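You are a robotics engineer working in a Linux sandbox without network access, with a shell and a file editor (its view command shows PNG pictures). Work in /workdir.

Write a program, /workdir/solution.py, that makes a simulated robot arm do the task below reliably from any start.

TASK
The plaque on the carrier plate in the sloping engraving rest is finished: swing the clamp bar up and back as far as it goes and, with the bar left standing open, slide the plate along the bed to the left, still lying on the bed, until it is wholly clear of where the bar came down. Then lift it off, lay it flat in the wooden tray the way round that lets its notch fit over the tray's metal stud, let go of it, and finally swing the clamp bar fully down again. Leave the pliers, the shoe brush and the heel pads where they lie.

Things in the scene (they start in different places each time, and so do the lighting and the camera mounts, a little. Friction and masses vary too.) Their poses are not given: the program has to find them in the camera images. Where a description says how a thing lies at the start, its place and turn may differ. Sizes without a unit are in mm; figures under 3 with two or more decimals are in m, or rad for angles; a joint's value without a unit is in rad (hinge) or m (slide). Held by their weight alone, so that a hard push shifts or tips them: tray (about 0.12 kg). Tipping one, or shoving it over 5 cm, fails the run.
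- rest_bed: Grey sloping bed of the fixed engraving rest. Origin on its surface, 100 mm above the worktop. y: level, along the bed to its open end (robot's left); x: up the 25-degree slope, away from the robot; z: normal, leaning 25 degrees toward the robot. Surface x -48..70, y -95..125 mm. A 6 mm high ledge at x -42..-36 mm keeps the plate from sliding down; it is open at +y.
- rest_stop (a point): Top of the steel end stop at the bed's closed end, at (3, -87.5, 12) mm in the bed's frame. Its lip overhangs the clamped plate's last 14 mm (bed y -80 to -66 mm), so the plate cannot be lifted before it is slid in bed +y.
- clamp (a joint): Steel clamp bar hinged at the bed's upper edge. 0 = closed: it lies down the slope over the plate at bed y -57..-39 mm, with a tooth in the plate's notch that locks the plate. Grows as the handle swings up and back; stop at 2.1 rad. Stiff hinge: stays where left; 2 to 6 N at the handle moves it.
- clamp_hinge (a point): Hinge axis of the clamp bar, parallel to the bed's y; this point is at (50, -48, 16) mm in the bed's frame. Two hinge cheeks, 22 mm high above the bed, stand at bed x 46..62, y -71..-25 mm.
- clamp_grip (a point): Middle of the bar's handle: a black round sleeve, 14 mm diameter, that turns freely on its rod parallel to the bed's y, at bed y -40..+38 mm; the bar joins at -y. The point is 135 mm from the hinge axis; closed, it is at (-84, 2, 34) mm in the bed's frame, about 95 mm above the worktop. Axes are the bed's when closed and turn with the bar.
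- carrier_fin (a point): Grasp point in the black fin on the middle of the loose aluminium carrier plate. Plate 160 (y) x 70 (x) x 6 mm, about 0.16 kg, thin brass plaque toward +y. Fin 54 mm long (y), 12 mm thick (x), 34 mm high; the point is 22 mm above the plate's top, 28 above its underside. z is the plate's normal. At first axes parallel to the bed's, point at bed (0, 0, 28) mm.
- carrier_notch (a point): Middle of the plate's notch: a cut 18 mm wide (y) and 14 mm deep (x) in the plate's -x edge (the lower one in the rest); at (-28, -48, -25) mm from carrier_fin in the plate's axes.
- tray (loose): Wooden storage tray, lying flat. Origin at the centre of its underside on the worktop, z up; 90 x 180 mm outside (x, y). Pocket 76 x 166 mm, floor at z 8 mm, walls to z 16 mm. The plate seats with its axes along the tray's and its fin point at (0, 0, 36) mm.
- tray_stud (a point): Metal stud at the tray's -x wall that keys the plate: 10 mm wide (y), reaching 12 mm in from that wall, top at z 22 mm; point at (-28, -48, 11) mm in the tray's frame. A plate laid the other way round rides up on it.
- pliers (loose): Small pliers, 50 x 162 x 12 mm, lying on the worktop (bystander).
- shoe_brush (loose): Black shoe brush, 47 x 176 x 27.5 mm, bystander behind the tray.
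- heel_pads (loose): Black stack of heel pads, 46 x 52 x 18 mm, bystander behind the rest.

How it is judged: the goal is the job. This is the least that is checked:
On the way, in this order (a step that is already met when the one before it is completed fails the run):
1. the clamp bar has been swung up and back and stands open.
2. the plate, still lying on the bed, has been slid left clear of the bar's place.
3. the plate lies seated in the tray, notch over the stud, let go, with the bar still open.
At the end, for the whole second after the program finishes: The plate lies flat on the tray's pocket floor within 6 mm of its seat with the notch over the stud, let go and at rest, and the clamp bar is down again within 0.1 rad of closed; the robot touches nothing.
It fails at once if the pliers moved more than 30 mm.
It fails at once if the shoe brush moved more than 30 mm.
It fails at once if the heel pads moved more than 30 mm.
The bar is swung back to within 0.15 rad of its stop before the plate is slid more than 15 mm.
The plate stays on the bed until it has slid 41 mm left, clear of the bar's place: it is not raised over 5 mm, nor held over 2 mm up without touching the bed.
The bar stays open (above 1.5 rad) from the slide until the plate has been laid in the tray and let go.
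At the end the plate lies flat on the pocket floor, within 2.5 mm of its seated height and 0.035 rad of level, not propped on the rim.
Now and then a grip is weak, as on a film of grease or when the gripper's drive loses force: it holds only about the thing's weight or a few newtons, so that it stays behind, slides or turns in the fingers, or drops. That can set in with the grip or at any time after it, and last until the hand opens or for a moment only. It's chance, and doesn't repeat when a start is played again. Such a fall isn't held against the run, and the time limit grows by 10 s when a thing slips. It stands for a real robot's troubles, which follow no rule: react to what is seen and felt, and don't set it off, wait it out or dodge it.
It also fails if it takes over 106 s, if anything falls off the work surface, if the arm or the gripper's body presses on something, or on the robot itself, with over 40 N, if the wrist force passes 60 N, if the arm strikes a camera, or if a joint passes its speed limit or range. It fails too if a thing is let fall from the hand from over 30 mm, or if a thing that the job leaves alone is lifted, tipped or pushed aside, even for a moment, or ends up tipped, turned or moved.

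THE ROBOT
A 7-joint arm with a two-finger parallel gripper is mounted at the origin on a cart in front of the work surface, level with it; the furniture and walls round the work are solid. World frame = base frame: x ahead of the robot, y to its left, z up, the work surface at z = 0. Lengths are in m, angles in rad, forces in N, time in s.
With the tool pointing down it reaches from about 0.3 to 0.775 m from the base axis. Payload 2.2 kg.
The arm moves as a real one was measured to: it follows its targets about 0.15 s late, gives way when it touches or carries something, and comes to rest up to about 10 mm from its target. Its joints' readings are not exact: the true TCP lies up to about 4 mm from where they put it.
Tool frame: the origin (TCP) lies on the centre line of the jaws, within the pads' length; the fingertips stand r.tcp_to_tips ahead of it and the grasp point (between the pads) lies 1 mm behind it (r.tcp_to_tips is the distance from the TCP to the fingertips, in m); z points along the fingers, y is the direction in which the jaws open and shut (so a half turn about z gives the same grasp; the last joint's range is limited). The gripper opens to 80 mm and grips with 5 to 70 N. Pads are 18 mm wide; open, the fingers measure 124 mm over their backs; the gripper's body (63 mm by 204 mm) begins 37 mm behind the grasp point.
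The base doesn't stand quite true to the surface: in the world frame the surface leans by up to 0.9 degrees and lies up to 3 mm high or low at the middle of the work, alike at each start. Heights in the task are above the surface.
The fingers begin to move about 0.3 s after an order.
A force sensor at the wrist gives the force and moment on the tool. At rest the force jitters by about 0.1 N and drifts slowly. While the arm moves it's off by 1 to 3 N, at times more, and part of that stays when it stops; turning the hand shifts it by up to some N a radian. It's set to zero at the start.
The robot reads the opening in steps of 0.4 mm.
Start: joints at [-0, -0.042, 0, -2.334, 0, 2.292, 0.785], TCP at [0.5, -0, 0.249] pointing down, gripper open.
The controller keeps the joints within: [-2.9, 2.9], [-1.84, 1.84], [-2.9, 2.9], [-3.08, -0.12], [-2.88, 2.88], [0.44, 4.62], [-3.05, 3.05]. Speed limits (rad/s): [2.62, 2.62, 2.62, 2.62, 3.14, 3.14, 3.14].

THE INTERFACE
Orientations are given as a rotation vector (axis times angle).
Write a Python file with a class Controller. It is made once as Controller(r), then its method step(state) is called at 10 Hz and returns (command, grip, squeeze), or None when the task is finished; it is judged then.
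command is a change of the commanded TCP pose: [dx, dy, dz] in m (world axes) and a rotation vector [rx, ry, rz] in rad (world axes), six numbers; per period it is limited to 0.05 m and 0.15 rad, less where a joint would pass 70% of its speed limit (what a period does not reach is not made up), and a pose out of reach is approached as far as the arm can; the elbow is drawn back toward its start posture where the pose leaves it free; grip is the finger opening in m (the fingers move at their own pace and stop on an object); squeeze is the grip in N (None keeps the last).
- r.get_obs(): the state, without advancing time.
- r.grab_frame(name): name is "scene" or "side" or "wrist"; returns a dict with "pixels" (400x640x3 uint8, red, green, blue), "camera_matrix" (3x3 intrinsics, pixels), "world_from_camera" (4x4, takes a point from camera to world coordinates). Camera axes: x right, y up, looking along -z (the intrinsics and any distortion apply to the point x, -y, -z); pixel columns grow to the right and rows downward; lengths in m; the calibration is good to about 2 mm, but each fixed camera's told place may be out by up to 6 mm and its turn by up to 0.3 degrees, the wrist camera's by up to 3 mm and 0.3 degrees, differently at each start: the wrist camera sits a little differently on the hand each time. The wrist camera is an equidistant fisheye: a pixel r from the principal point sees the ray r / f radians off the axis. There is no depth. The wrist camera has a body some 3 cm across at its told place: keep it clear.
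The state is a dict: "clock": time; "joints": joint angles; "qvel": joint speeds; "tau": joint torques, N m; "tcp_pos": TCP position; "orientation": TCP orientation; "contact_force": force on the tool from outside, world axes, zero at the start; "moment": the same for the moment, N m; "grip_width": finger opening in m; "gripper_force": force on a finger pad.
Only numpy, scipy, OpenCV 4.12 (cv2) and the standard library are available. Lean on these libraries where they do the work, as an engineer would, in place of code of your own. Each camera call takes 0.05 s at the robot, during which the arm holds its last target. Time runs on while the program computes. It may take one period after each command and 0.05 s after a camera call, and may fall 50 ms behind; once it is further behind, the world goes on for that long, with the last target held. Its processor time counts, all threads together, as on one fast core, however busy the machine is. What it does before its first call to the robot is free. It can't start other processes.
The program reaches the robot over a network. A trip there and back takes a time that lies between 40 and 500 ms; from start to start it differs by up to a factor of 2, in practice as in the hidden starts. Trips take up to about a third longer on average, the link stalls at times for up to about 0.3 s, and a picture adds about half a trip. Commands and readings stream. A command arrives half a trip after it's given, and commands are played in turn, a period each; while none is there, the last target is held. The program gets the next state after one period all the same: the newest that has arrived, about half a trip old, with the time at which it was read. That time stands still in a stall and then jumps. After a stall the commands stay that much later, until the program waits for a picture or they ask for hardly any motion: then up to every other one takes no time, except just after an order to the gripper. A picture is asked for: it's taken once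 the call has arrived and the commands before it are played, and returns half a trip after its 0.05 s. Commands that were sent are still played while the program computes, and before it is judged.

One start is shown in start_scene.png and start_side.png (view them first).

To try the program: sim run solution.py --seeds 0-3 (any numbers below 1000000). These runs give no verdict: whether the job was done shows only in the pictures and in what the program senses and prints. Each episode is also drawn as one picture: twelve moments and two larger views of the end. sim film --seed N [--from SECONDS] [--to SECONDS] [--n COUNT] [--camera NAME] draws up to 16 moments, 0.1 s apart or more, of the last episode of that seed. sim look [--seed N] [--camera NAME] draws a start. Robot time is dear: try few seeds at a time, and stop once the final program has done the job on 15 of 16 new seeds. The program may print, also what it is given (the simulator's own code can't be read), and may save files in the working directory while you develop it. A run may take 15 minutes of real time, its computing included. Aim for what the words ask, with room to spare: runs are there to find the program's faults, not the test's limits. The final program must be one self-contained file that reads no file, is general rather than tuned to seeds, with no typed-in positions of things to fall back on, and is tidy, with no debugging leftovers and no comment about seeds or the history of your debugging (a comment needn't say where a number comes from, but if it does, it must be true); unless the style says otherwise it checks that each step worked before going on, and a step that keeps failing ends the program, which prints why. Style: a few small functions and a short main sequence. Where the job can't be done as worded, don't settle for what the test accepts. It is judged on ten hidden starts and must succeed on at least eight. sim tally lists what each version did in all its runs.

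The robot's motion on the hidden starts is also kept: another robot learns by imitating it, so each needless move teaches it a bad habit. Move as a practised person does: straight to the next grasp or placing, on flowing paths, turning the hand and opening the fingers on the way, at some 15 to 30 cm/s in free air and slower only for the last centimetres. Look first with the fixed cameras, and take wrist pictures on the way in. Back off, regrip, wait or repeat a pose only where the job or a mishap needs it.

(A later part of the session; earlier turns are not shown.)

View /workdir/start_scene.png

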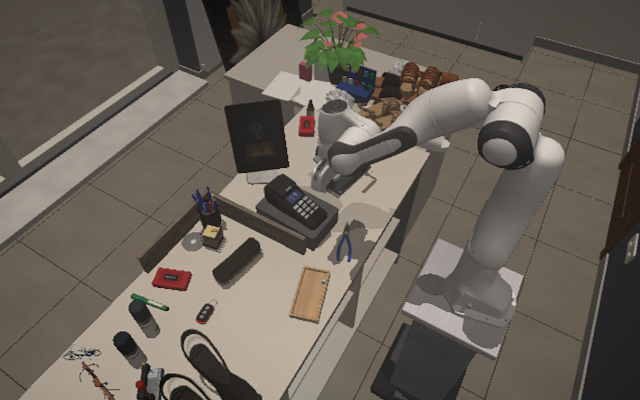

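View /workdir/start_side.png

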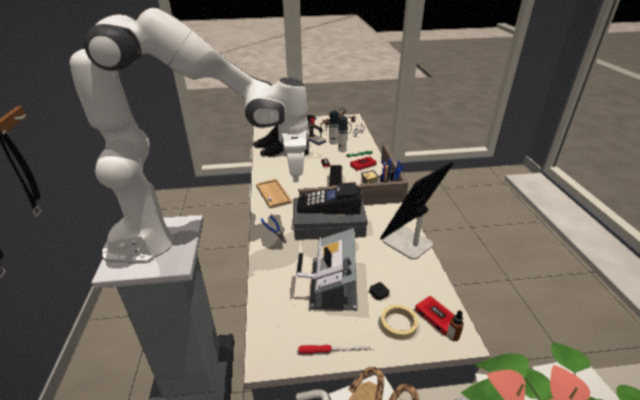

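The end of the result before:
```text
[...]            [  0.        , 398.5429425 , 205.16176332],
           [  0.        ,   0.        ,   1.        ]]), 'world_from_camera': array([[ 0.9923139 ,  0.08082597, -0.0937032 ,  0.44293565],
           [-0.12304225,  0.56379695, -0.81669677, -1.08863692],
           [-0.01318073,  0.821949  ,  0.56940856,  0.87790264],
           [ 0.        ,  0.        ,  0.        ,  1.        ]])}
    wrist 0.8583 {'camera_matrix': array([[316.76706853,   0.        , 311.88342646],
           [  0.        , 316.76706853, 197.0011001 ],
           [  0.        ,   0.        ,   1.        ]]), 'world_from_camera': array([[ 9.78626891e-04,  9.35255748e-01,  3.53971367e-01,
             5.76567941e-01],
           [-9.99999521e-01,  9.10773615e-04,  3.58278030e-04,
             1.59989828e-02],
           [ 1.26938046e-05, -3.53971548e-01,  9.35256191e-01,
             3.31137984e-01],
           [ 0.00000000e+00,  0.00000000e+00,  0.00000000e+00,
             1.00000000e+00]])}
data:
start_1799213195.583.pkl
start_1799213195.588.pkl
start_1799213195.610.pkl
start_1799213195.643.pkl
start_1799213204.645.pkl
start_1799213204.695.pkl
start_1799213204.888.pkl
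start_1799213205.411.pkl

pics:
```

```bash
cd /workdir; grep -E "^seed|^    (scene|side|wrist)" cap.log | cut -c1-30; cat > mont.py <<'E'
import pickle,glob,cv2,numpy as np
D=[pickle.load(open(f,'rb')) for f in sorted(glob.glob('data/start*'))]
for n in ('scene','side','wrist'):
    ims=[d[n]['pixels'][...,::-1] for d in D]
    cv2.imwrite(f'pics/m_{n}.png',np.vstack([np.hstack(ims[i:i+3]) for i in (0,3)]))
E
python3 mont.py; ls . pics
```

View /workdir/pics/m_scene.png

View /workdir/pics/m_side.png

View /workdir/pics/m_wrist.png

```text
seed 0: ran (1.94 s)
    scene 0.15 {'camera_matrix
    side 0.3667 {'camera_matri
    wrist 0.5917 {'camera_matr
seed 1: ran (2.13 s)
    scene 0.2167 {'camera_matr
    side 0.4583 {'camera_matri
    wrist 0.725 {'camera_matri
seed 2: ran (2.24 s)
    scene 0.2667 {'camera_matr
    side 0.5667 {'camera_matri
    wrist 0.8583 {'camera_matr
seed 3: ran (2.19 s)
    scene 0.225 {'camera_matri
    side 0.4833 {'camera_matri
    wrist 0.8 {'camera_matrix'
.:
cap.log
cap.py
data
mont.py
pics
start_scene.png
start_side.png

pics:
m_scene.png
m_side.png
m_wrist.png
```

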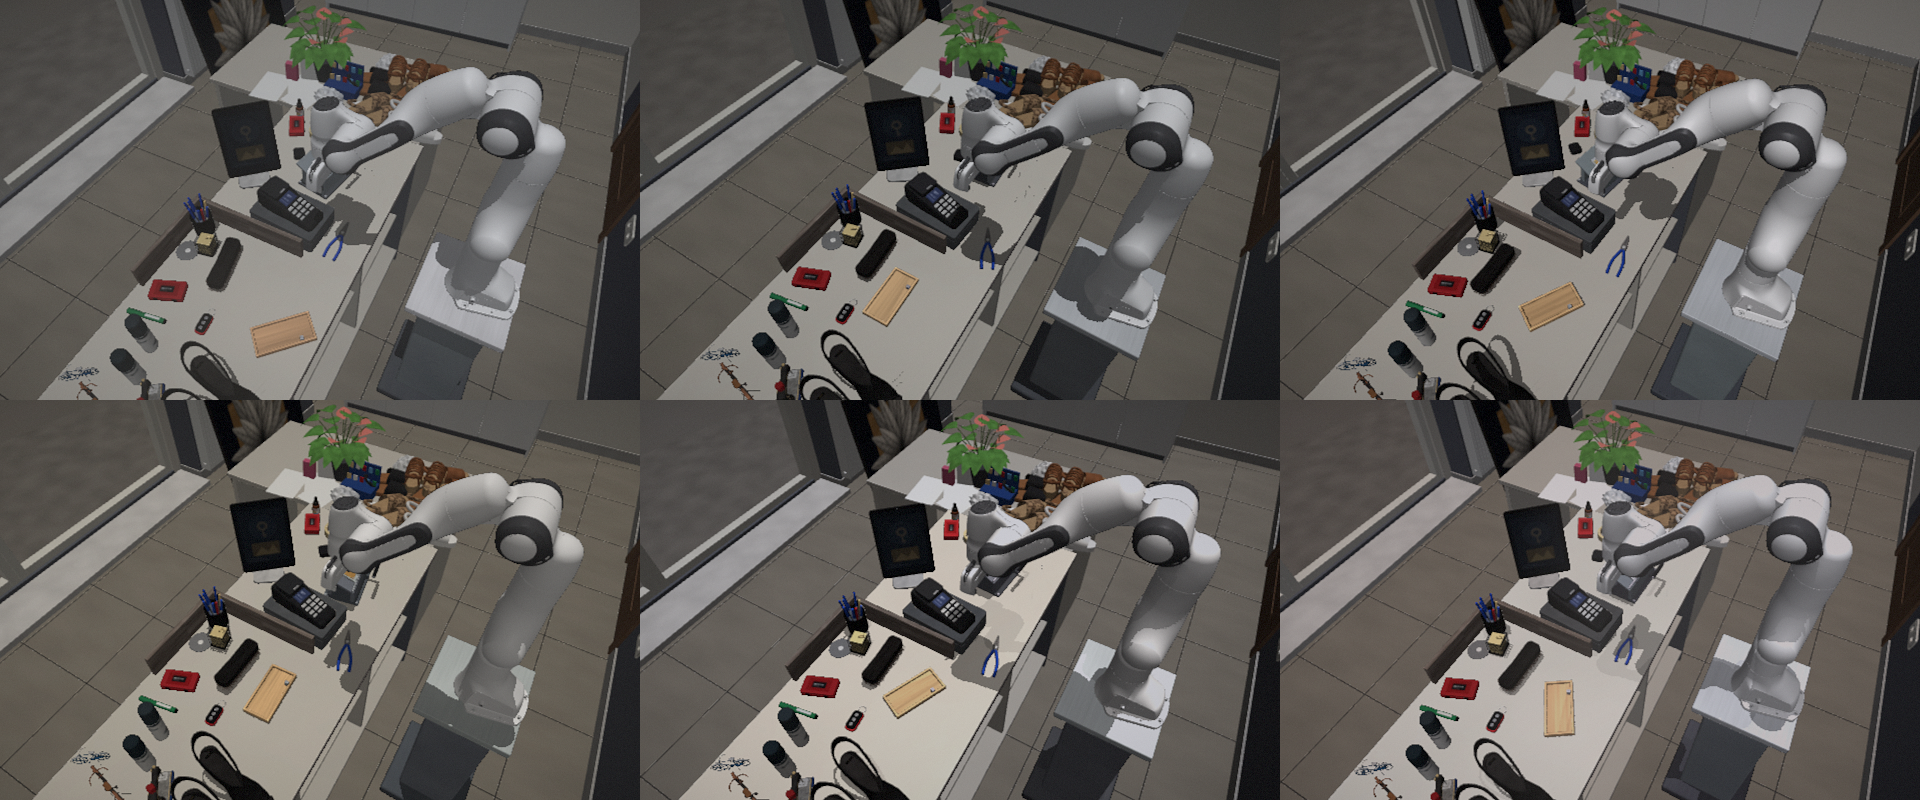

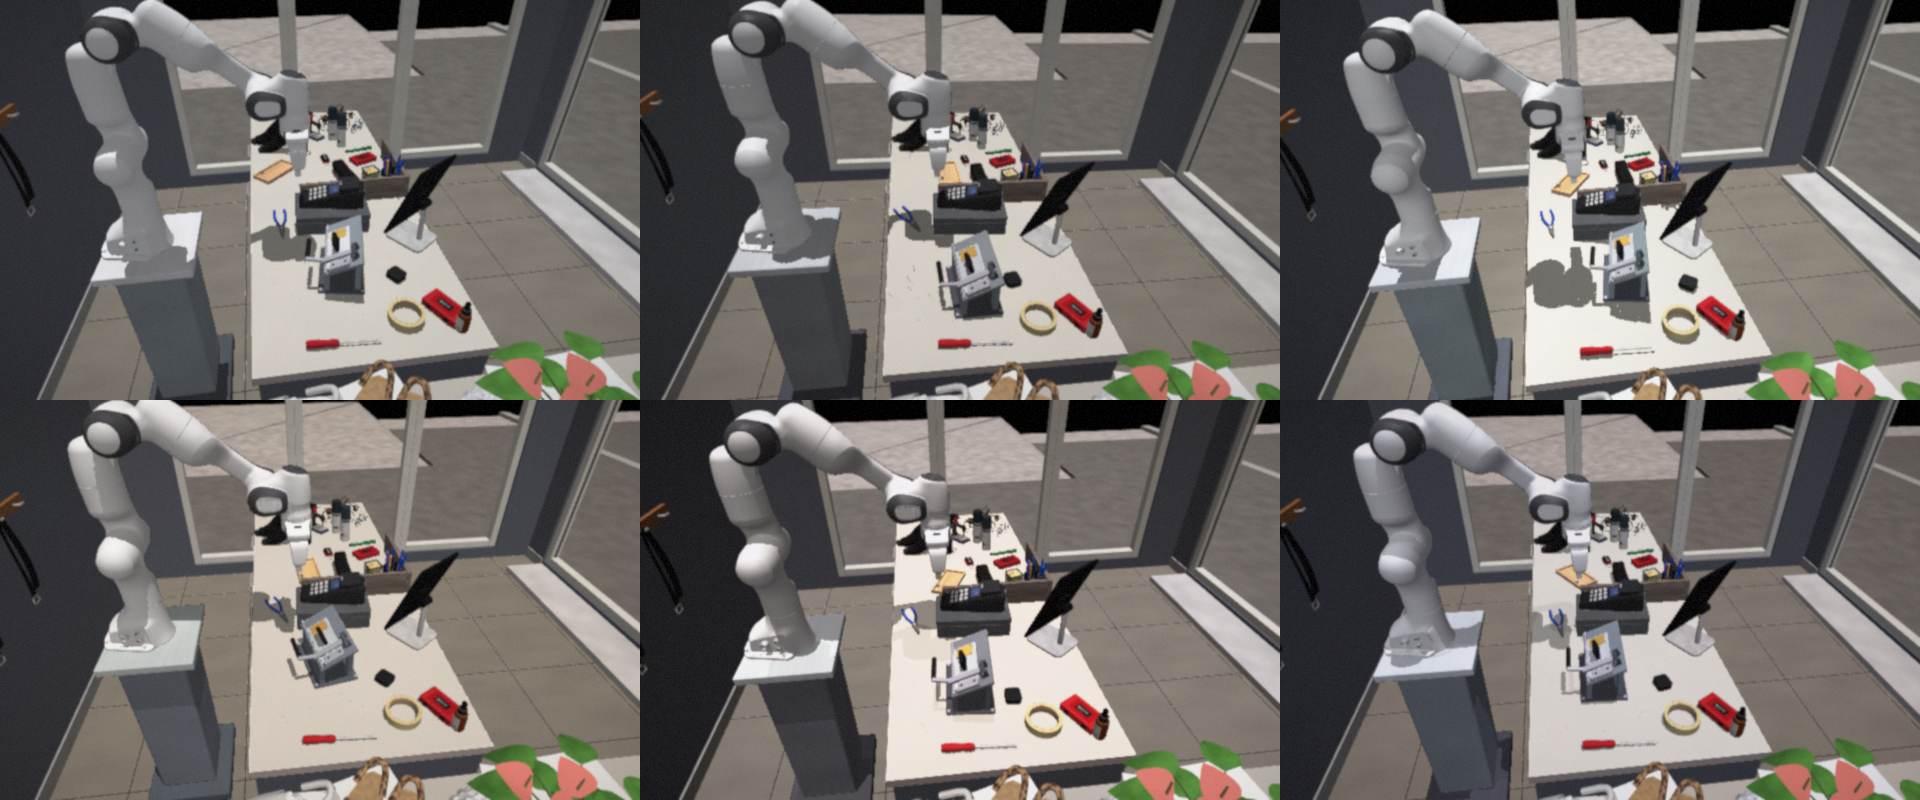

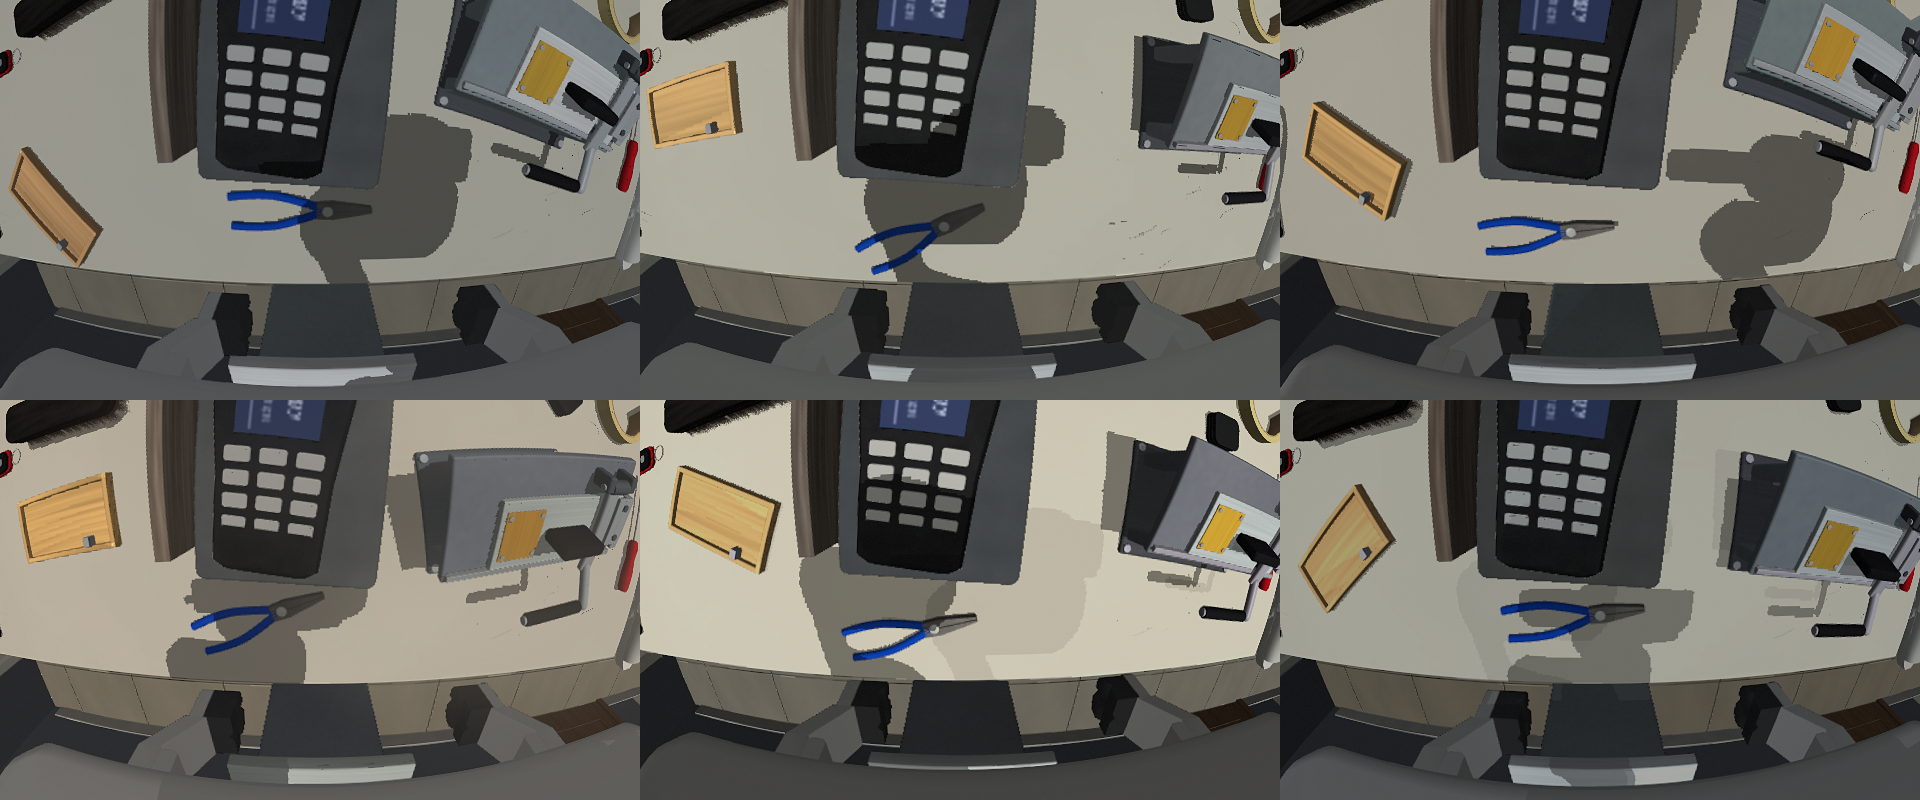

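```bash
cd /workdir; cat > z.py <<'E'
import pickle,glob,cv2,numpy as np
D=[pickle.load(open(f,'rb')) for f in sorted(glob.glob('data/start*'))]
def z(im,x,y,w,h,s): return cv2.resize(im[y:y+h,x:x+w,::-1],None,fx=s,fy=s,interpolation=cv2.INTER_CUBIC)
a=[z(d['side']['pixels'],275,200,120,125,4) for d in D]
cv2.imwrite('pics/z1.png',np.vstack([np.hstack(a[:4]),np.hstack(a[4:])]))
a=[z(d['wrist']['pixels'],400,0,240,240,3.5) for d in (D[0],D[3],D[5],D[7])]
cv2.imwrite('pics/z2.png',np.vstack([np.hstack(a[:2]),np.hstack(a[2:])]))
E
python3 z.py
```

View /workdir/pics/z1.png

View /workdir/pics/z2.png

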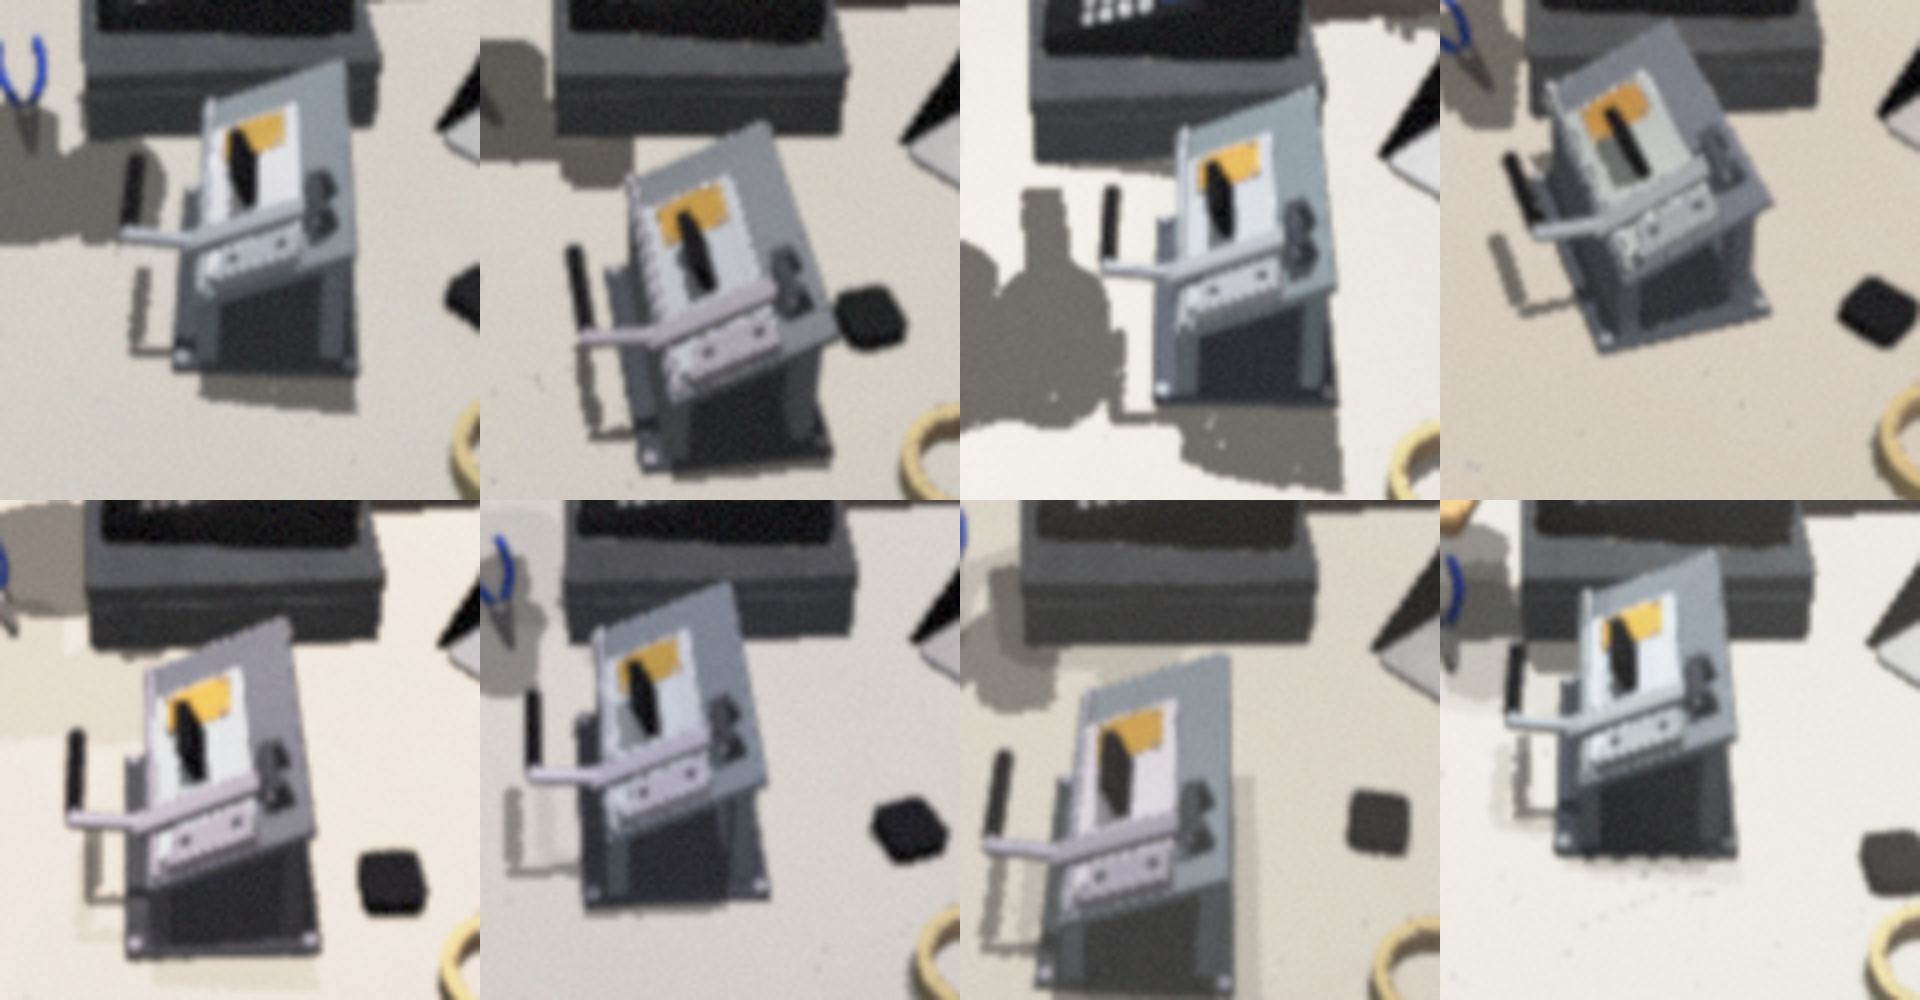

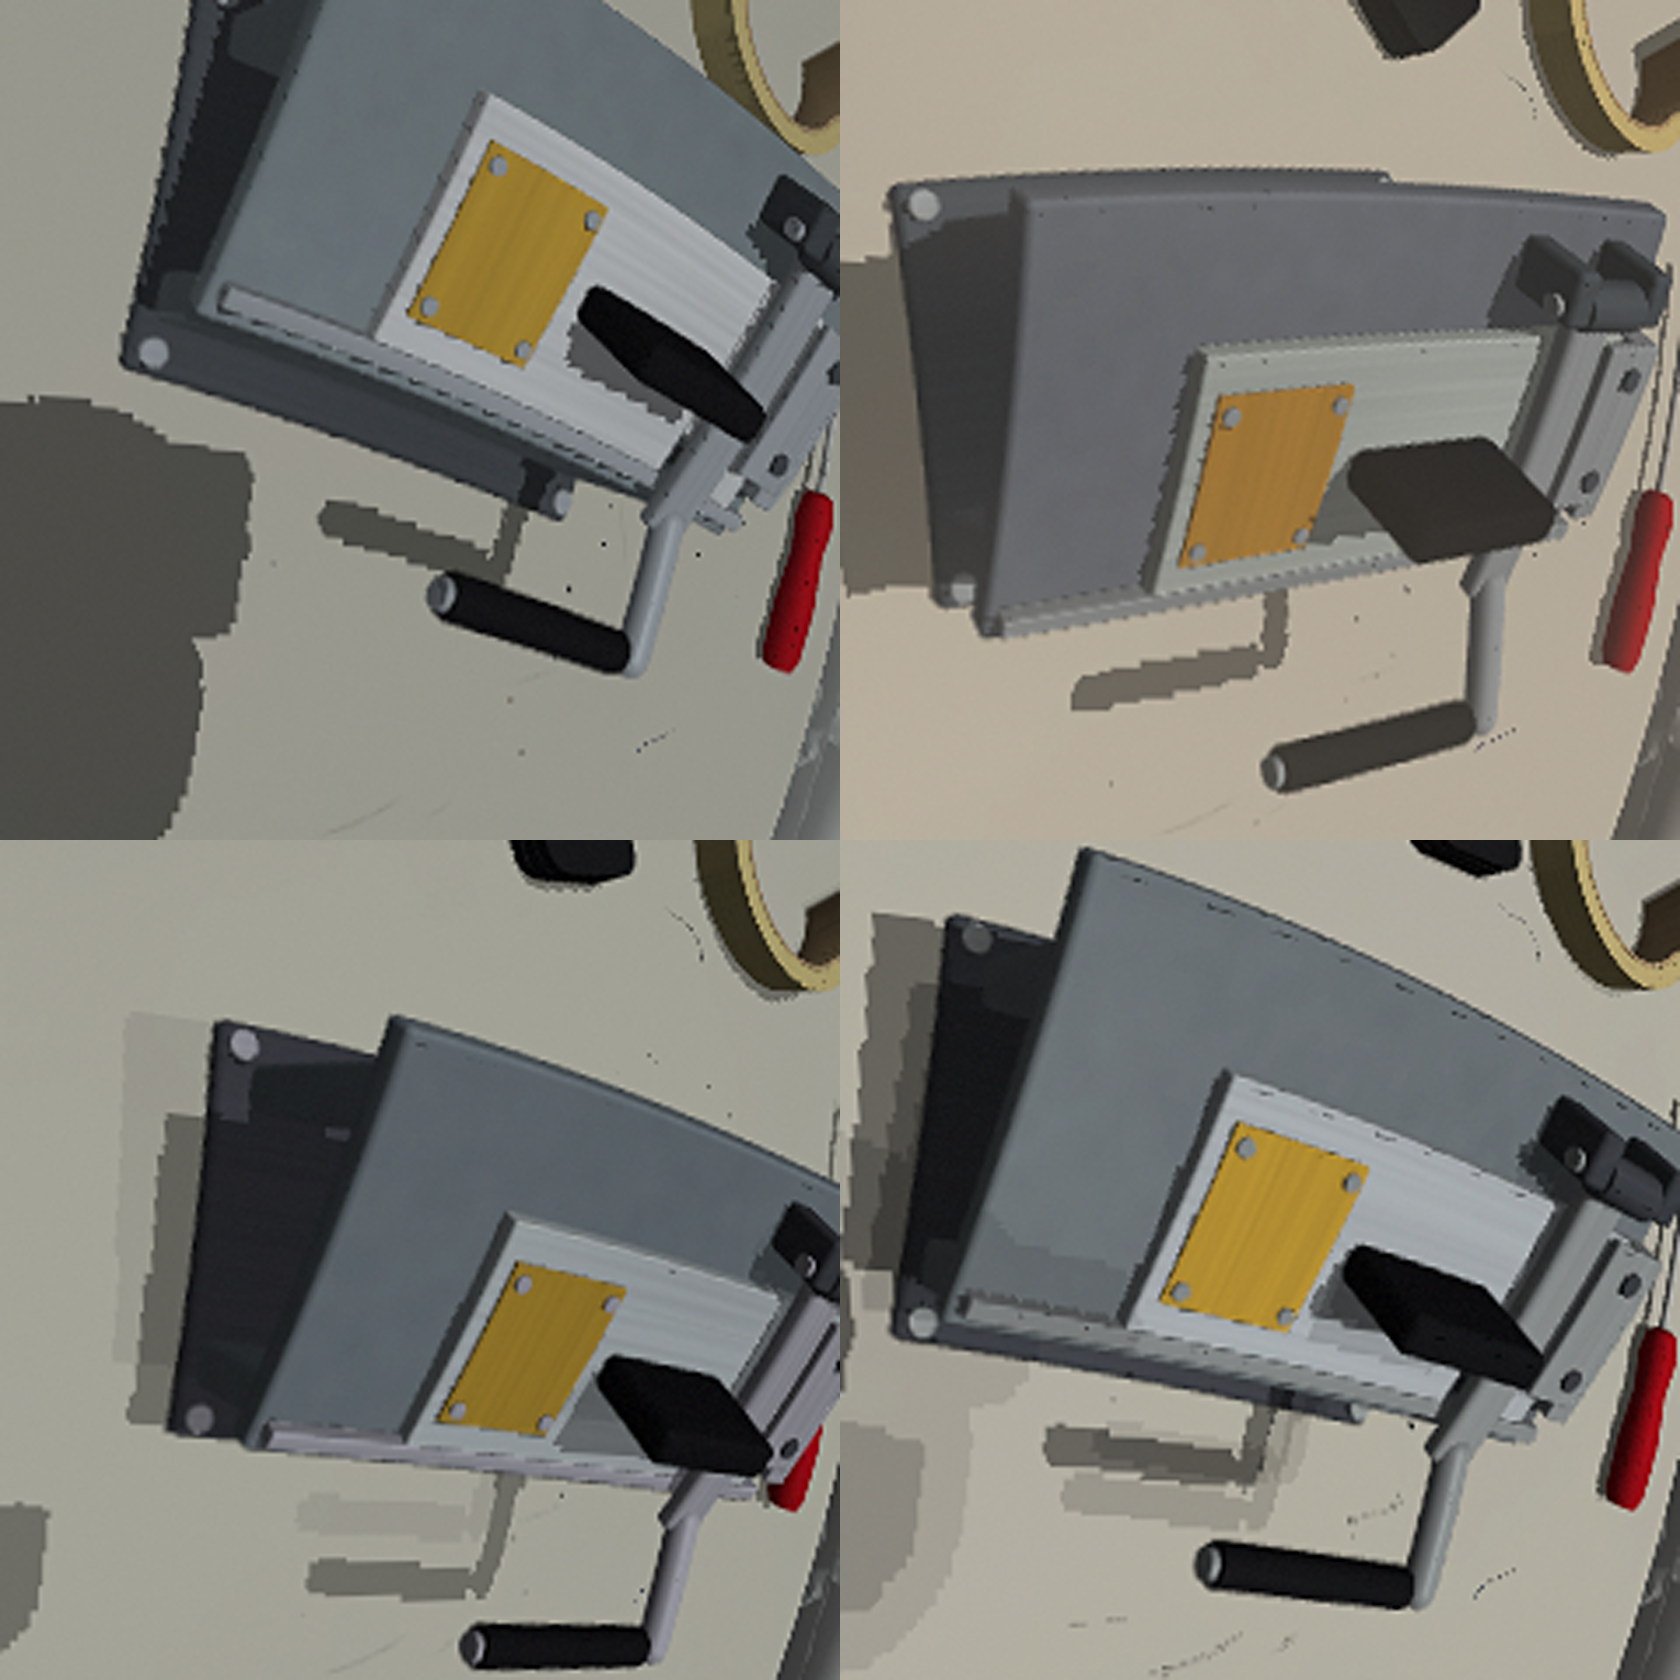

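```bash
cd /workdir; cat > vis.py <<'E'
import itertools
import cv2
import numpy as np
from scipy.optimize import least_squares
from scipy.spatial.transform import Rotation as Rot

def pose(xyz=(0,0,0), turn=(0,0,0)):
    T=np.eye(4); T[:3,:3]=cv2.Rodrigues(np.array(turn,float))[0]; T[:3,3]=xyz; return T
def mm(x,y,z): return pose(np.array([x,y,z])/1000)
def apply(T,p): return p@T[:3,:3].T+T[:3,3]
inv=np.linalg.inv
def box(x,y,z): return np.array(list(itertools.product(x,y,z)))/1000
def rbox(x,y,z,r):
    d=np.array([v for v in itertools.product((-1,0,1),repeat=3) if any(v)],float); d/=np.linalg.norm(d,axis=1)[:,None]
    return (box(*[(a+r,b-r) for a,b in (x,y,z)])[:,None]+d*r/1000).reshape(-1,3)
SLOPE=pose(turn=(0,-np.radians(25),0))
PLAQUE=box((-25,25),(36,72),(6.5,))
FIN=rbox((-6,6),(-27,27),(4,40),2)
SLEEVE=np.array([(-84+7*np.cos(a),y,34+7*np.sin(a)) for y in (-40,38) for a in np.arange(16)*np.pi/8])/1000
TRAY=box((-45,45),(-90,90),(0,16))
class View:
    def __init__(s,f,fisheye):
        s.K=f['camera_matrix']; s.fisheye=fisheye
        s.world_from=f['world_from_camera']@np.diag([1,-1,-1,1.]); s.from_world=inv(s.world_from)
        s.px=f['pixels']
        rgb=cv2.GaussianBlur(f['pixels'].astype(np.float32),(0,0),0.7)
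        r,g,b=cv2.split(rgb); tot=r+g+b
        s.maps={'warm':(r-b)/(tot+30)*4,'dark':-np.log(tot+30)}
    def project(s,p):
        c=apply(s.from_world,p); r=np.hypot(c[...,0],c[...,1])+1e-12
        k=np.arctan2(r,c[...,2])/r if s.fisheye else 1/c[...,2]
        return c[...,:2]*k[...,None]*s.K[0,0]+s.K[:2,2]
    def on_level(s,uv,z):
        a=(np.asarray(uv,float)-s.K[:2,2])/s.K[0,0]; r=np.linalg.norm(a,axis=-1,keepdims=True)+1e-12
        d=np.concatenate([a,r/np.tan(r) if s.fisheye else np.ones_like(r)],-1)@s.world_from[:3,:3].T
        o=s.world_from[:3,3]
        return o+d*(z-o[2])/d[...,2:]
    def sample(s,name,uv):
        return cv2.remap(s.maps[name],uv.astype(np.float32),None,cv2.INTER_LINEAR,borderValue=np.nan)
def outline(view,T,body,n=40):
    c=apply(view.from_world@T,body)
    h=body[cv2.convexHull((c[:,:2]/c[:,2:]).astype(np.float32),returnPoints=False)[:,0]]
    h=np.vstack([h,h[:1]])
    s=np.r_[0,np.cumsum(np.linalg.norm(np.diff(view.project(apply(T,h)),axis=0),axis=1))]
    at=lambda u:np.stack([np.interp(u,s,k) for k in h.T],1)
    u=(np.arange(n)+.5)/n*s[-1]
    p=at(u); uv=view.project(apply(T,p)); t=view.project(apply(T,at(u+.1)))-uv
    t/=np.linalg.norm(t,axis=1)[:,None]+1e-12
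    return p,uv,np.c_[t[:,1],-t[:,0]]
def edges(view,T,body,name,reach):
    p,uv,n=outline(view,T,body)
    k=np.arange(-reach-2,reach+2.1,.5)
    v=view.sample(name,uv[:,None]+k[:,None]*n[:,None])
    g=np.nan_to_num(v[:,:-4]-v[:,4:]); k=k[2:-2]
    i=np.argmax(g*(1-.5*(k/(reach+1))**2),1); peak=g[np.arange(len(g)),i]
    w=np.clip(g-.6*peak[:,None],0,None)*(abs(k-k[i][:,None])<=1.5)
    off=(w*k).sum(1)/(w.sum(1)+1e-9); ok=peak>.15
    return p[ok],(uv+off[:,None]*n)[ok],n[ok]
def fit(views,parts,T0,sig,reaches=(8,4,2)):
    sig=np.array(sig,float); x=np.zeros(6)
    at=lambda x:T0@pose(x[:3]*sig[:3],x[3:]*sig[3:])
    for reach in reaches:
        E=[(v,*edges(v,at(x),b,nm,reach)) for v in views for b,nm in parts]
        def res(x):
            T=at(x); return np.concatenate([((v.project(apply(T,p))-uv)*n).sum(1) for v,p,uv,n in E])
        def full(x):
            r=res(x); c=reach/3
            return np.r_[np.sign(r)*c*np.sqrt(np.log1p((r/c)**2)),x]
        x=least_squares(full,x,method='lm',max_nfev=60,xtol=1e-3,ftol=1e-3).x
    return at(x),(abs(res(x))<1.2).sum()/(40*len(E))
def draw(view,T,bodies,s=3,im=None):
    if im is None: im=cv2.resize(view.px[...,::-1],None,fx=s,fy=s,interpolation=cv2.INTER_CUBIC)
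    for b in bodies:
        for u in outline(view,T,b,80)[1]:
            if np.all(abs(u)<5000): cv2.circle(im,tuple(((u+.5)*s-.5).round().astype(int)),1,(0,0,255),-1)
    return im
def blobs(view,level,area):
    m=(view.maps['warm']>level).astype(np.uint8)
    return [c[:,0] for c in cv2.findContours(m,cv2.RETR_EXTERNAL,cv2.CHAIN_APPROX_NONE)[0] if cv2.contourArea(c)>area]
def contrast(view,Ts,parts,gap):
    pass
REST=[(PLAQUE,'warm'),(FIN,'dark'),(SLEEVE,'dark')]
def find_rest(side,wrist):
    line=lambda a,b:np.linspace(a,b,7)/1000
    probes=[('warm',1,np.vstack([line((-18,62,6),(18,62,6)),line((16,42,6),(16,66,6))])),('dark',1,line((0,-20,25),(0,20,25))),('dark',1,line((-84,-32,34),(-84,30,34))),
            ('dark',-1,line((28,-30,6),(28,28,6))),('dark',-1,line((-104,-32,34),(-104,30,34)))]
    C=[]
    for c in blobs(side,.8,25):
        p=side.on_level(c.mean(0),.106)
        if not .3<np.hypot(*p[:2])<.8: continue
        T=np.array([pose(p,(0,0,a))@SLOPE@mm(0,-54,-6) for a in np.arange(-1,1,.05)])
        for d in itertools.product(np.arange(-2,3)*.004,np.arange(-2,3)*.004): C.append(pose((*d,0))@T)
    C=np.concatenate(C)
    sc=sum(w*np.nan_to_num(side.sample(nm,side.project(np.einsum('nij,kj->nki',C[:,:3,:3],p)+C[:,None,:3,3])).mean(1),nan=-9*w) for nm,w,p in probes)
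    return C[np.argmax(sc)],sc.max()
E
cat > t1.py <<'E'
from vis import *
import pickle,glob,time
D=[pickle.load(open(f,'rb')) for f in sorted(glob.glob('data/start*'))]
A=[];B=[]
for d in D:
    side=View(d['side'],0); w=View(d['wrist'],1)
    t=time.time();T,sc=find_rest(side,w); t1=time.time()
    T=T@inv(SLOPE); parts=[(apply(SLOPE,b),n) for b,n in REST]
    T1,q1=fit([side],parts,T,[.02,.02,.001,.001,.001,.2],(3,2))
    T2,q2=fit([w],parts,T1,[.02,.02,.002,.002,.002,.2],(14,8,4,2));t2=time.time()
    for X in (T,T1,T2): print(np.round(X[:3,3]*1000,1),round(np.degrees(np.arctan2(X[1,0],X[0,0])),1),end=' | ')
    print(round(sc,2),round(q1,2),round(q2,2),round(t1-t,3),round(t2-t1,3))
    bed=apply(SLOPE,box((-48,70),(-95,125),(0,)));pl=apply(SLOPE,box((-35,35),(-80,80),(6,)))
    B.append(draw(w,T2,[b for b,_ in parts]+[bed,pl],2)[:500,800:])
cv2.imwrite('pics/z2.png',np.vstack([np.hstack(B[:4]),np.hstack(B[4:])]))
E
python3 t1.py
```

View /workdir/pics/z2.png

```text
[ 591.8 -232.8  100.6] -11.5 | [ 591.7 -235.4  100.4] -9.5 | [ 594.4 -240.5   96. ] -11.3 | 3.52 0.77 0.83 0.02 0.029
[ 577.1 -317.   100.6] 0.0 | [ 576.8 -318.5  100.4] 3.0 | [ 576.4 -320.2   97.7] 1.2 | 3.83 0.8 0.72 0.016 0.022
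[ 622.7 -236.2  100.6] -5.7 | [ 622.  -236.4  100.5] -7.5 | [ 619.9 -241.    98.1] -9.1 | 3.83 0.79 0.78 0.017 0.026
[ 559.1 -221.5  100.6] 11.5 | [ 560.3 -222.4  100.4] 12.6 | [ 558.3 -214.6   97.6] 10.3 | 3.7 0.82 0.72 0.016 0.022
[ 551.  -285.9  100.6] -2.9 | [ 550.4 -287.4  100.5] -3.8 | [ 556.5 -294.6   96.9] -4.8 | 4.19 0.78 0.67 0.026 0.028
[ 542.4 -244.9  100.6] 0.0 | [ 542.2 -246.   100.5] -1.5 | [ 538.4 -258.1   97.4] -3.6 | 3.96 0.78 0.77 0.026 0.033
[ 537.1 -322.6  100.6] -11.5 | [ 537.8 -322.7  100.5] -8.0 | [ 543.2 -323.8   95.3] -9.5 | 3.19 0.82 0.76 0.018 0.027
[ 460.2 -585.9  100.6] -54.4 | [ 465.3 -593.6  100.5] -48.0 | [ 465.3 -593.6  100.5] -48.0 | 1.57 0.17 0.0 0.009 0.017
```

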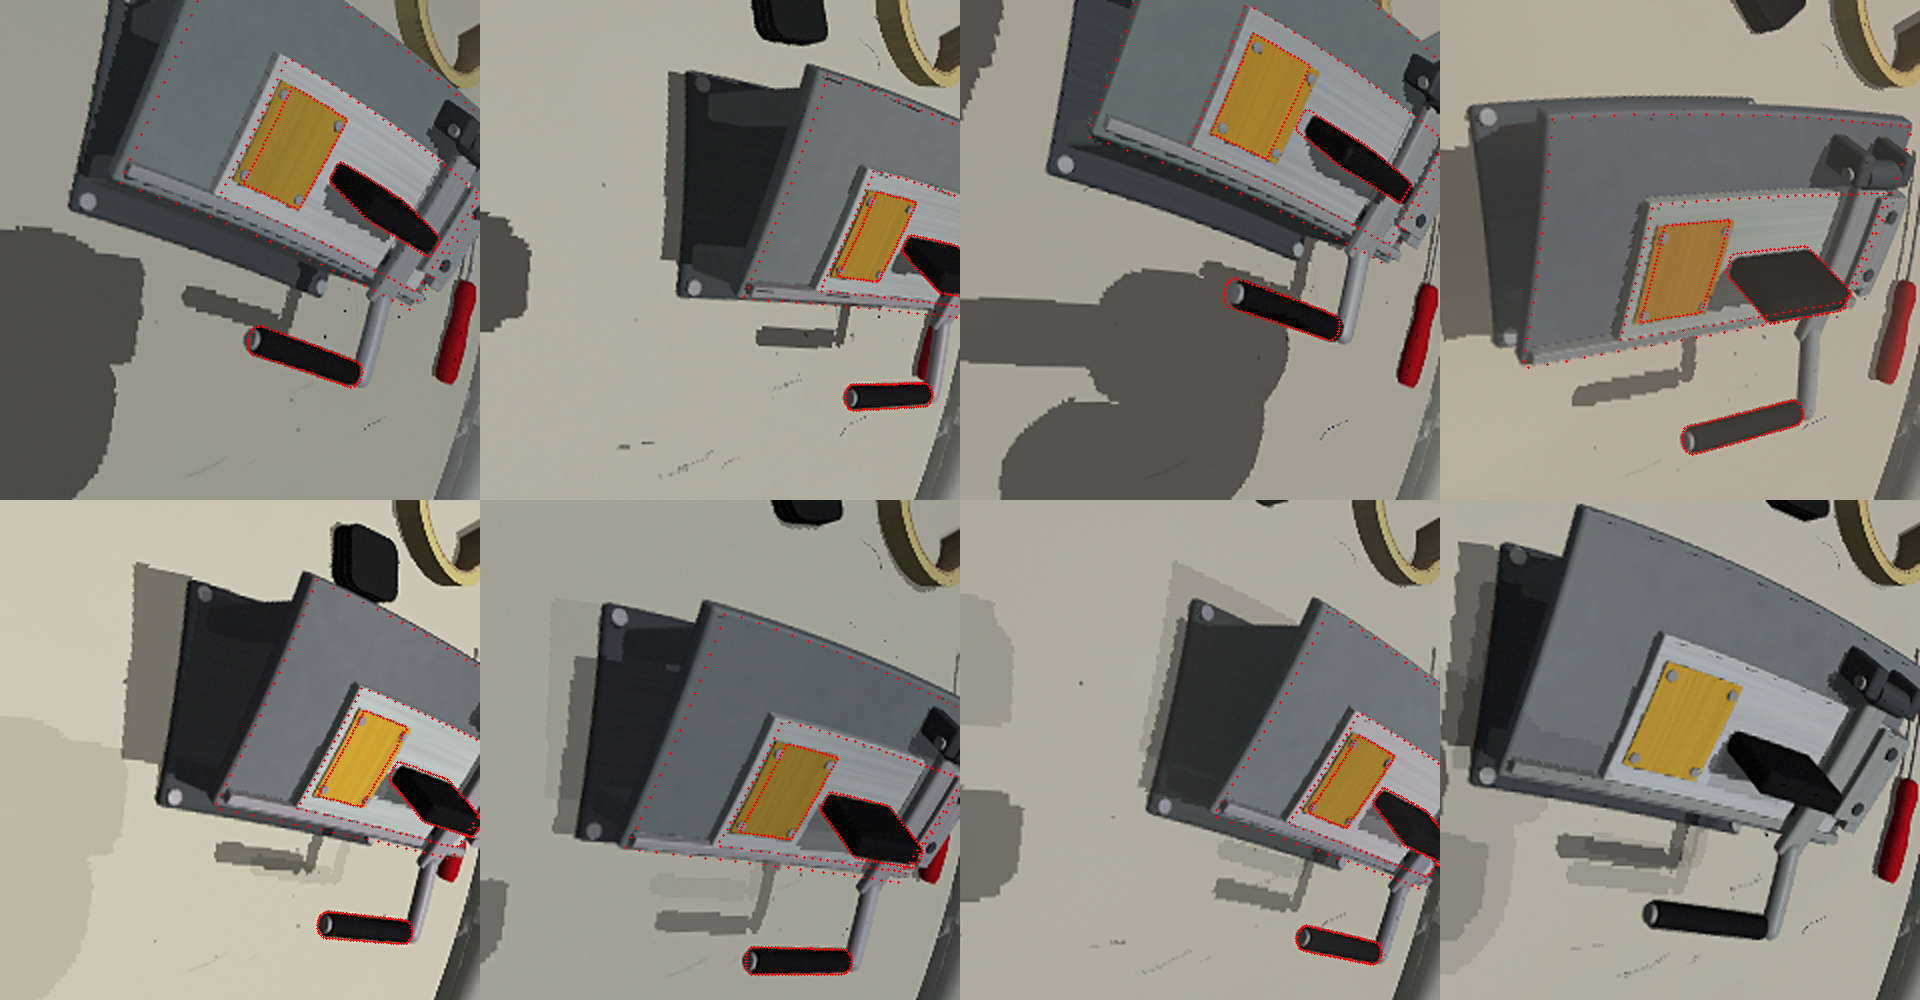

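```bash
cd /workdir; sed -i 's/blobs(side,.8,25)/blobs(side,.6,8)/; s/PLAQUE=box((-25,25),(36,72),(6.5,))/PLAQUE=box((-25,25),(34,74),(6.5,))/' vis.py; python3 t1.py
cat vis.py > ex1.py; cat >> ex1.py <<'E'
import pickle,time
from scipy.ndimage import uniform_filter1d
HAND=np.eye(4); HAND[:3,:3]=[[0,1,0],[1,0,0],[0,0,-1]]
class Controller:
    def __init__(s,r):
        s.r=r; s.log=[]; s.frames=[]; s.g=s.run(); s.grip=.08; s.sq=20; s.tag=''
    def step(s,st):
        s.st=st
        try: c=next(s.g)
        except StopIteration:
            pickle.dump((s.log,s.frames),open('/workdir/data/ex1.pkl','wb')); return None
        s.log.append((s.tag,st,s.cmd.copy(),s.grip)); return c,s.grip,s.sq
    def look(s,n):
        f=s.r.grab_frame(n); s.frames.append((s.tag,n,f,s.r.get_obs())); return View(f,n=='wrist')
    def to(s,T):
        d=np.r_[T[:3,3]-s.cmd[:3,3],Rot.from_matrix(T[:3,:3]@s.cmd[:3,:3].T).as_rotvec()]; s.cmd=T; return d
    def wait(s,n):
        for _ in range(n): yield np.zeros(6)
    def move(s,*way):
        R0=s.cmd[:3,:3]; X=[np.r_[s.cmd[:3,3],0,0,0]]; t=[0]
        for T,v in way:
            X.append(np.r_[T[:3,3],Rot.from_matrix(T[:3,:3]@R0.T).as_rotvec()]); d=X[-1]-X[-2]
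            t.append(t[-1]+max(np.linalg.norm(d[:3])/v,np.linalg.norm(d[3:])/1.1,1e-3))
        u=np.arange(-.2,t[-1]+.3,.02)
        P=uniform_filter1d(np.stack([np.interp(u,t,k) for k in np.array(X).T],1),21,axis=0,mode='nearest')
        for p in P[5::5]:
            T=pose(p[:3],p[3:]); T[:3,:3]=T[:3,:3]@R0
            yield s.to(T)
    def run(s):
        s.cmd=pose((.5,0,.249),(np.pi,0,0))
        side=s.look('side'); sc=s.look('scene'); w=s.look('wrist')
        T,_=find_rest(side,w); T=T@inv(SLOPE); parts=[(apply(SLOPE,b),n) for b,n in REST]
        T,q=fit([side],parts,T,[.02,.02,.001,.001,.001,.2],(3,2))
        T,q=fit([w],parts,T,[.02,.02,.002,.002,.002,.2],(14,8,4,2)); B=T@SLOPE
        print(B,q)
        s.tag='approach'; s.grip=.045
        yield from s.move((B@mm(-84,2,100)@HAND,.25))
        s.look('wrist')
        yield from s.wait(10)
        w=s.look('wrist')
        T,q=fit([w],parts,T,[.02,.02,.005,.005,.005,.2],(14,8,4,2)); B=T@SLOPE; print(B,q)
        s.tag='down'
        yield from s.move((B@mm(-84,2,33)@HAND,.1))
        yield from s.wait(8)
        s.look('wrist'); s.tag='close'; s.grip=0; s.sq=40
        yield from s.wait(10)
        s.look('wrist'); s.tag='swing'
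        H=lambda a:B@pose(apply(mm(50,0,16)@pose(turn=(0,a,0)),np.array([-.134,.002,.018])))@mm(0,0,-1)@HAND
        yield from s.move(*[(H(a),.12) for a in np.linspace(0,2.1,22)])
        yield from s.wait(8)
        s.look('wrist'); s.look('side'); s.grip=.04; s.tag='open'
        yield from s.wait(7)
        s.tag='tofin'
        yield from s.move((B@mm(133,4,160)@HAND,.15),(B@mm(80,4,160)@HAND,.2),(B@mm(0,4,100)@HAND,.2))
        yield from s.wait(5)
        s.look('wrist'); s.look('side')
        yield from s.move((B@mm(0,4,27)@HAND,.1))
        yield from s.wait(8)
        s.look('wrist'); s.tag='close'; s.grip=0
        yield from s.wait(10)
        s.look('wrist'); s.tag='slide'
        yield from s.move((B@mm(0,59,26)@HAND,.06))
        yield from s.wait(5)
        s.look('wrist'); s.tag='lift'
        yield from s.move((B@mm(0,59,55)@HAND,.08),(pose((.45,0,.23))@HAND,.2),(pose((.42,.27,.16))@HAND,.2))
        yield from s.wait(8)
        s.look('wrist');s.look('scene');s.look('side')
E
sim run ex1.py --seeds 5; ls . pics
```

```text
[ 592.5 -235.6  100.6] -11.5 | [ 591.5 -236.1  100.4] -9.7 | [ 595.5 -235.4   97.5] -10.7 | 3.48 0.77 0.86 0.04 0.037
[ 577.2 -317.9  100.6] 0.0 | [ 576.7 -318.   100.4] 2.7 | [ 577.1 -316.7   98.8] 1.9 | 3.83 0.78 0.64 0.038 0.033
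[ 622.7 -236.5  100.6] -5.7 | [ 622.  -235.6  100.4] -8.1 | [ 619.6 -243.    98. ] -9.1 | 3.83 0.78 0.82 0.054 0.035
[ 559.3 -218.7  100.6] 11.5 | [ 560.2 -222.2  100.4] 12.3 | [ 558.5 -213.7   98. ] 10.4 | 3.73 0.82 0.8 0.042 0.032
[ 550.5 -287.   100.6] -2.9 | [ 550.2 -288.1  100.5] -3.8 | [ 556.6 -294.1   97.3] -4.8 | 4.2 0.79 0.83 0.05 0.037
[ 541.  -243.9  100.6] -2.9 | [ 542.3 -246.3  100.4] -1.6 | [ 539.4 -254.8   98.6] -2.9 | 3.94 0.8 0.78 0.056 0.035
[ 539.3 -318.9  100.6] -8.6 | [ 537.7 -323.   100.4] -8.1 | [ 544.4 -319.4   96.7] -8.9 | 3.21 0.82 0.79 0.042 0.03
[ 556.9 -209.2  100.6] -8.6 | [ 556.4 -210.4  100.4] -5.4 | [ 562.8 -212.8   97.8] -6.2 | 3.31 0.78 0.75 0.027 0.025
seed 5: ran (26.86 s, 0.06 s of it while the program computed)
  peaks (forces smoothed over 0.04 s; joint_speed as a share of its limit): {'wrist_N': 16.49, 'joint_speed': 0.7}
  printed:
    [[ 9.03210006e-01  8.38408635e-02 -4.20930391e-01  5.56563711e-01]
     [-7.58579442e-02  9.96479105e-01  3.57066507e-02 -2.94068394e-01]
     [ 4.22442016e-01 -3.19690055e-04  9.06389895e-01  9.72616157e-02]
     [ 0.00000000e+00  0.00000000e+00  0.00000000e+00  1.00000000e+00]] 0.8333333333333334
    [[ 9.01404167e-01  7.73014999e-02 -4.26022308e-01  5.57831541e-01]
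     [-6.99500091e-02  9.97007752e-01  3.29019508e-02 -2.92161813e-01]
     [ 4.27290913e-01  1.42308789e-04  9.04114183e-01  9.70978949e-02]
     [ 0.00000000e+00  0.00000000e+00  0.00000000e+00  1.00000000e+00]] 0.725
seed 5 drawn, picture: /workdir/pics/film_9_5.png
1 run
.:
cap.log
cap.py
data
ex1.py
mont.py
pics
start_scene.png
start_side.png
t1.py
vis.py
z.py

pics:
film_9_5.png
m_scene.png
m_side.png
m_wrist.png
z1.png
z2.png
```

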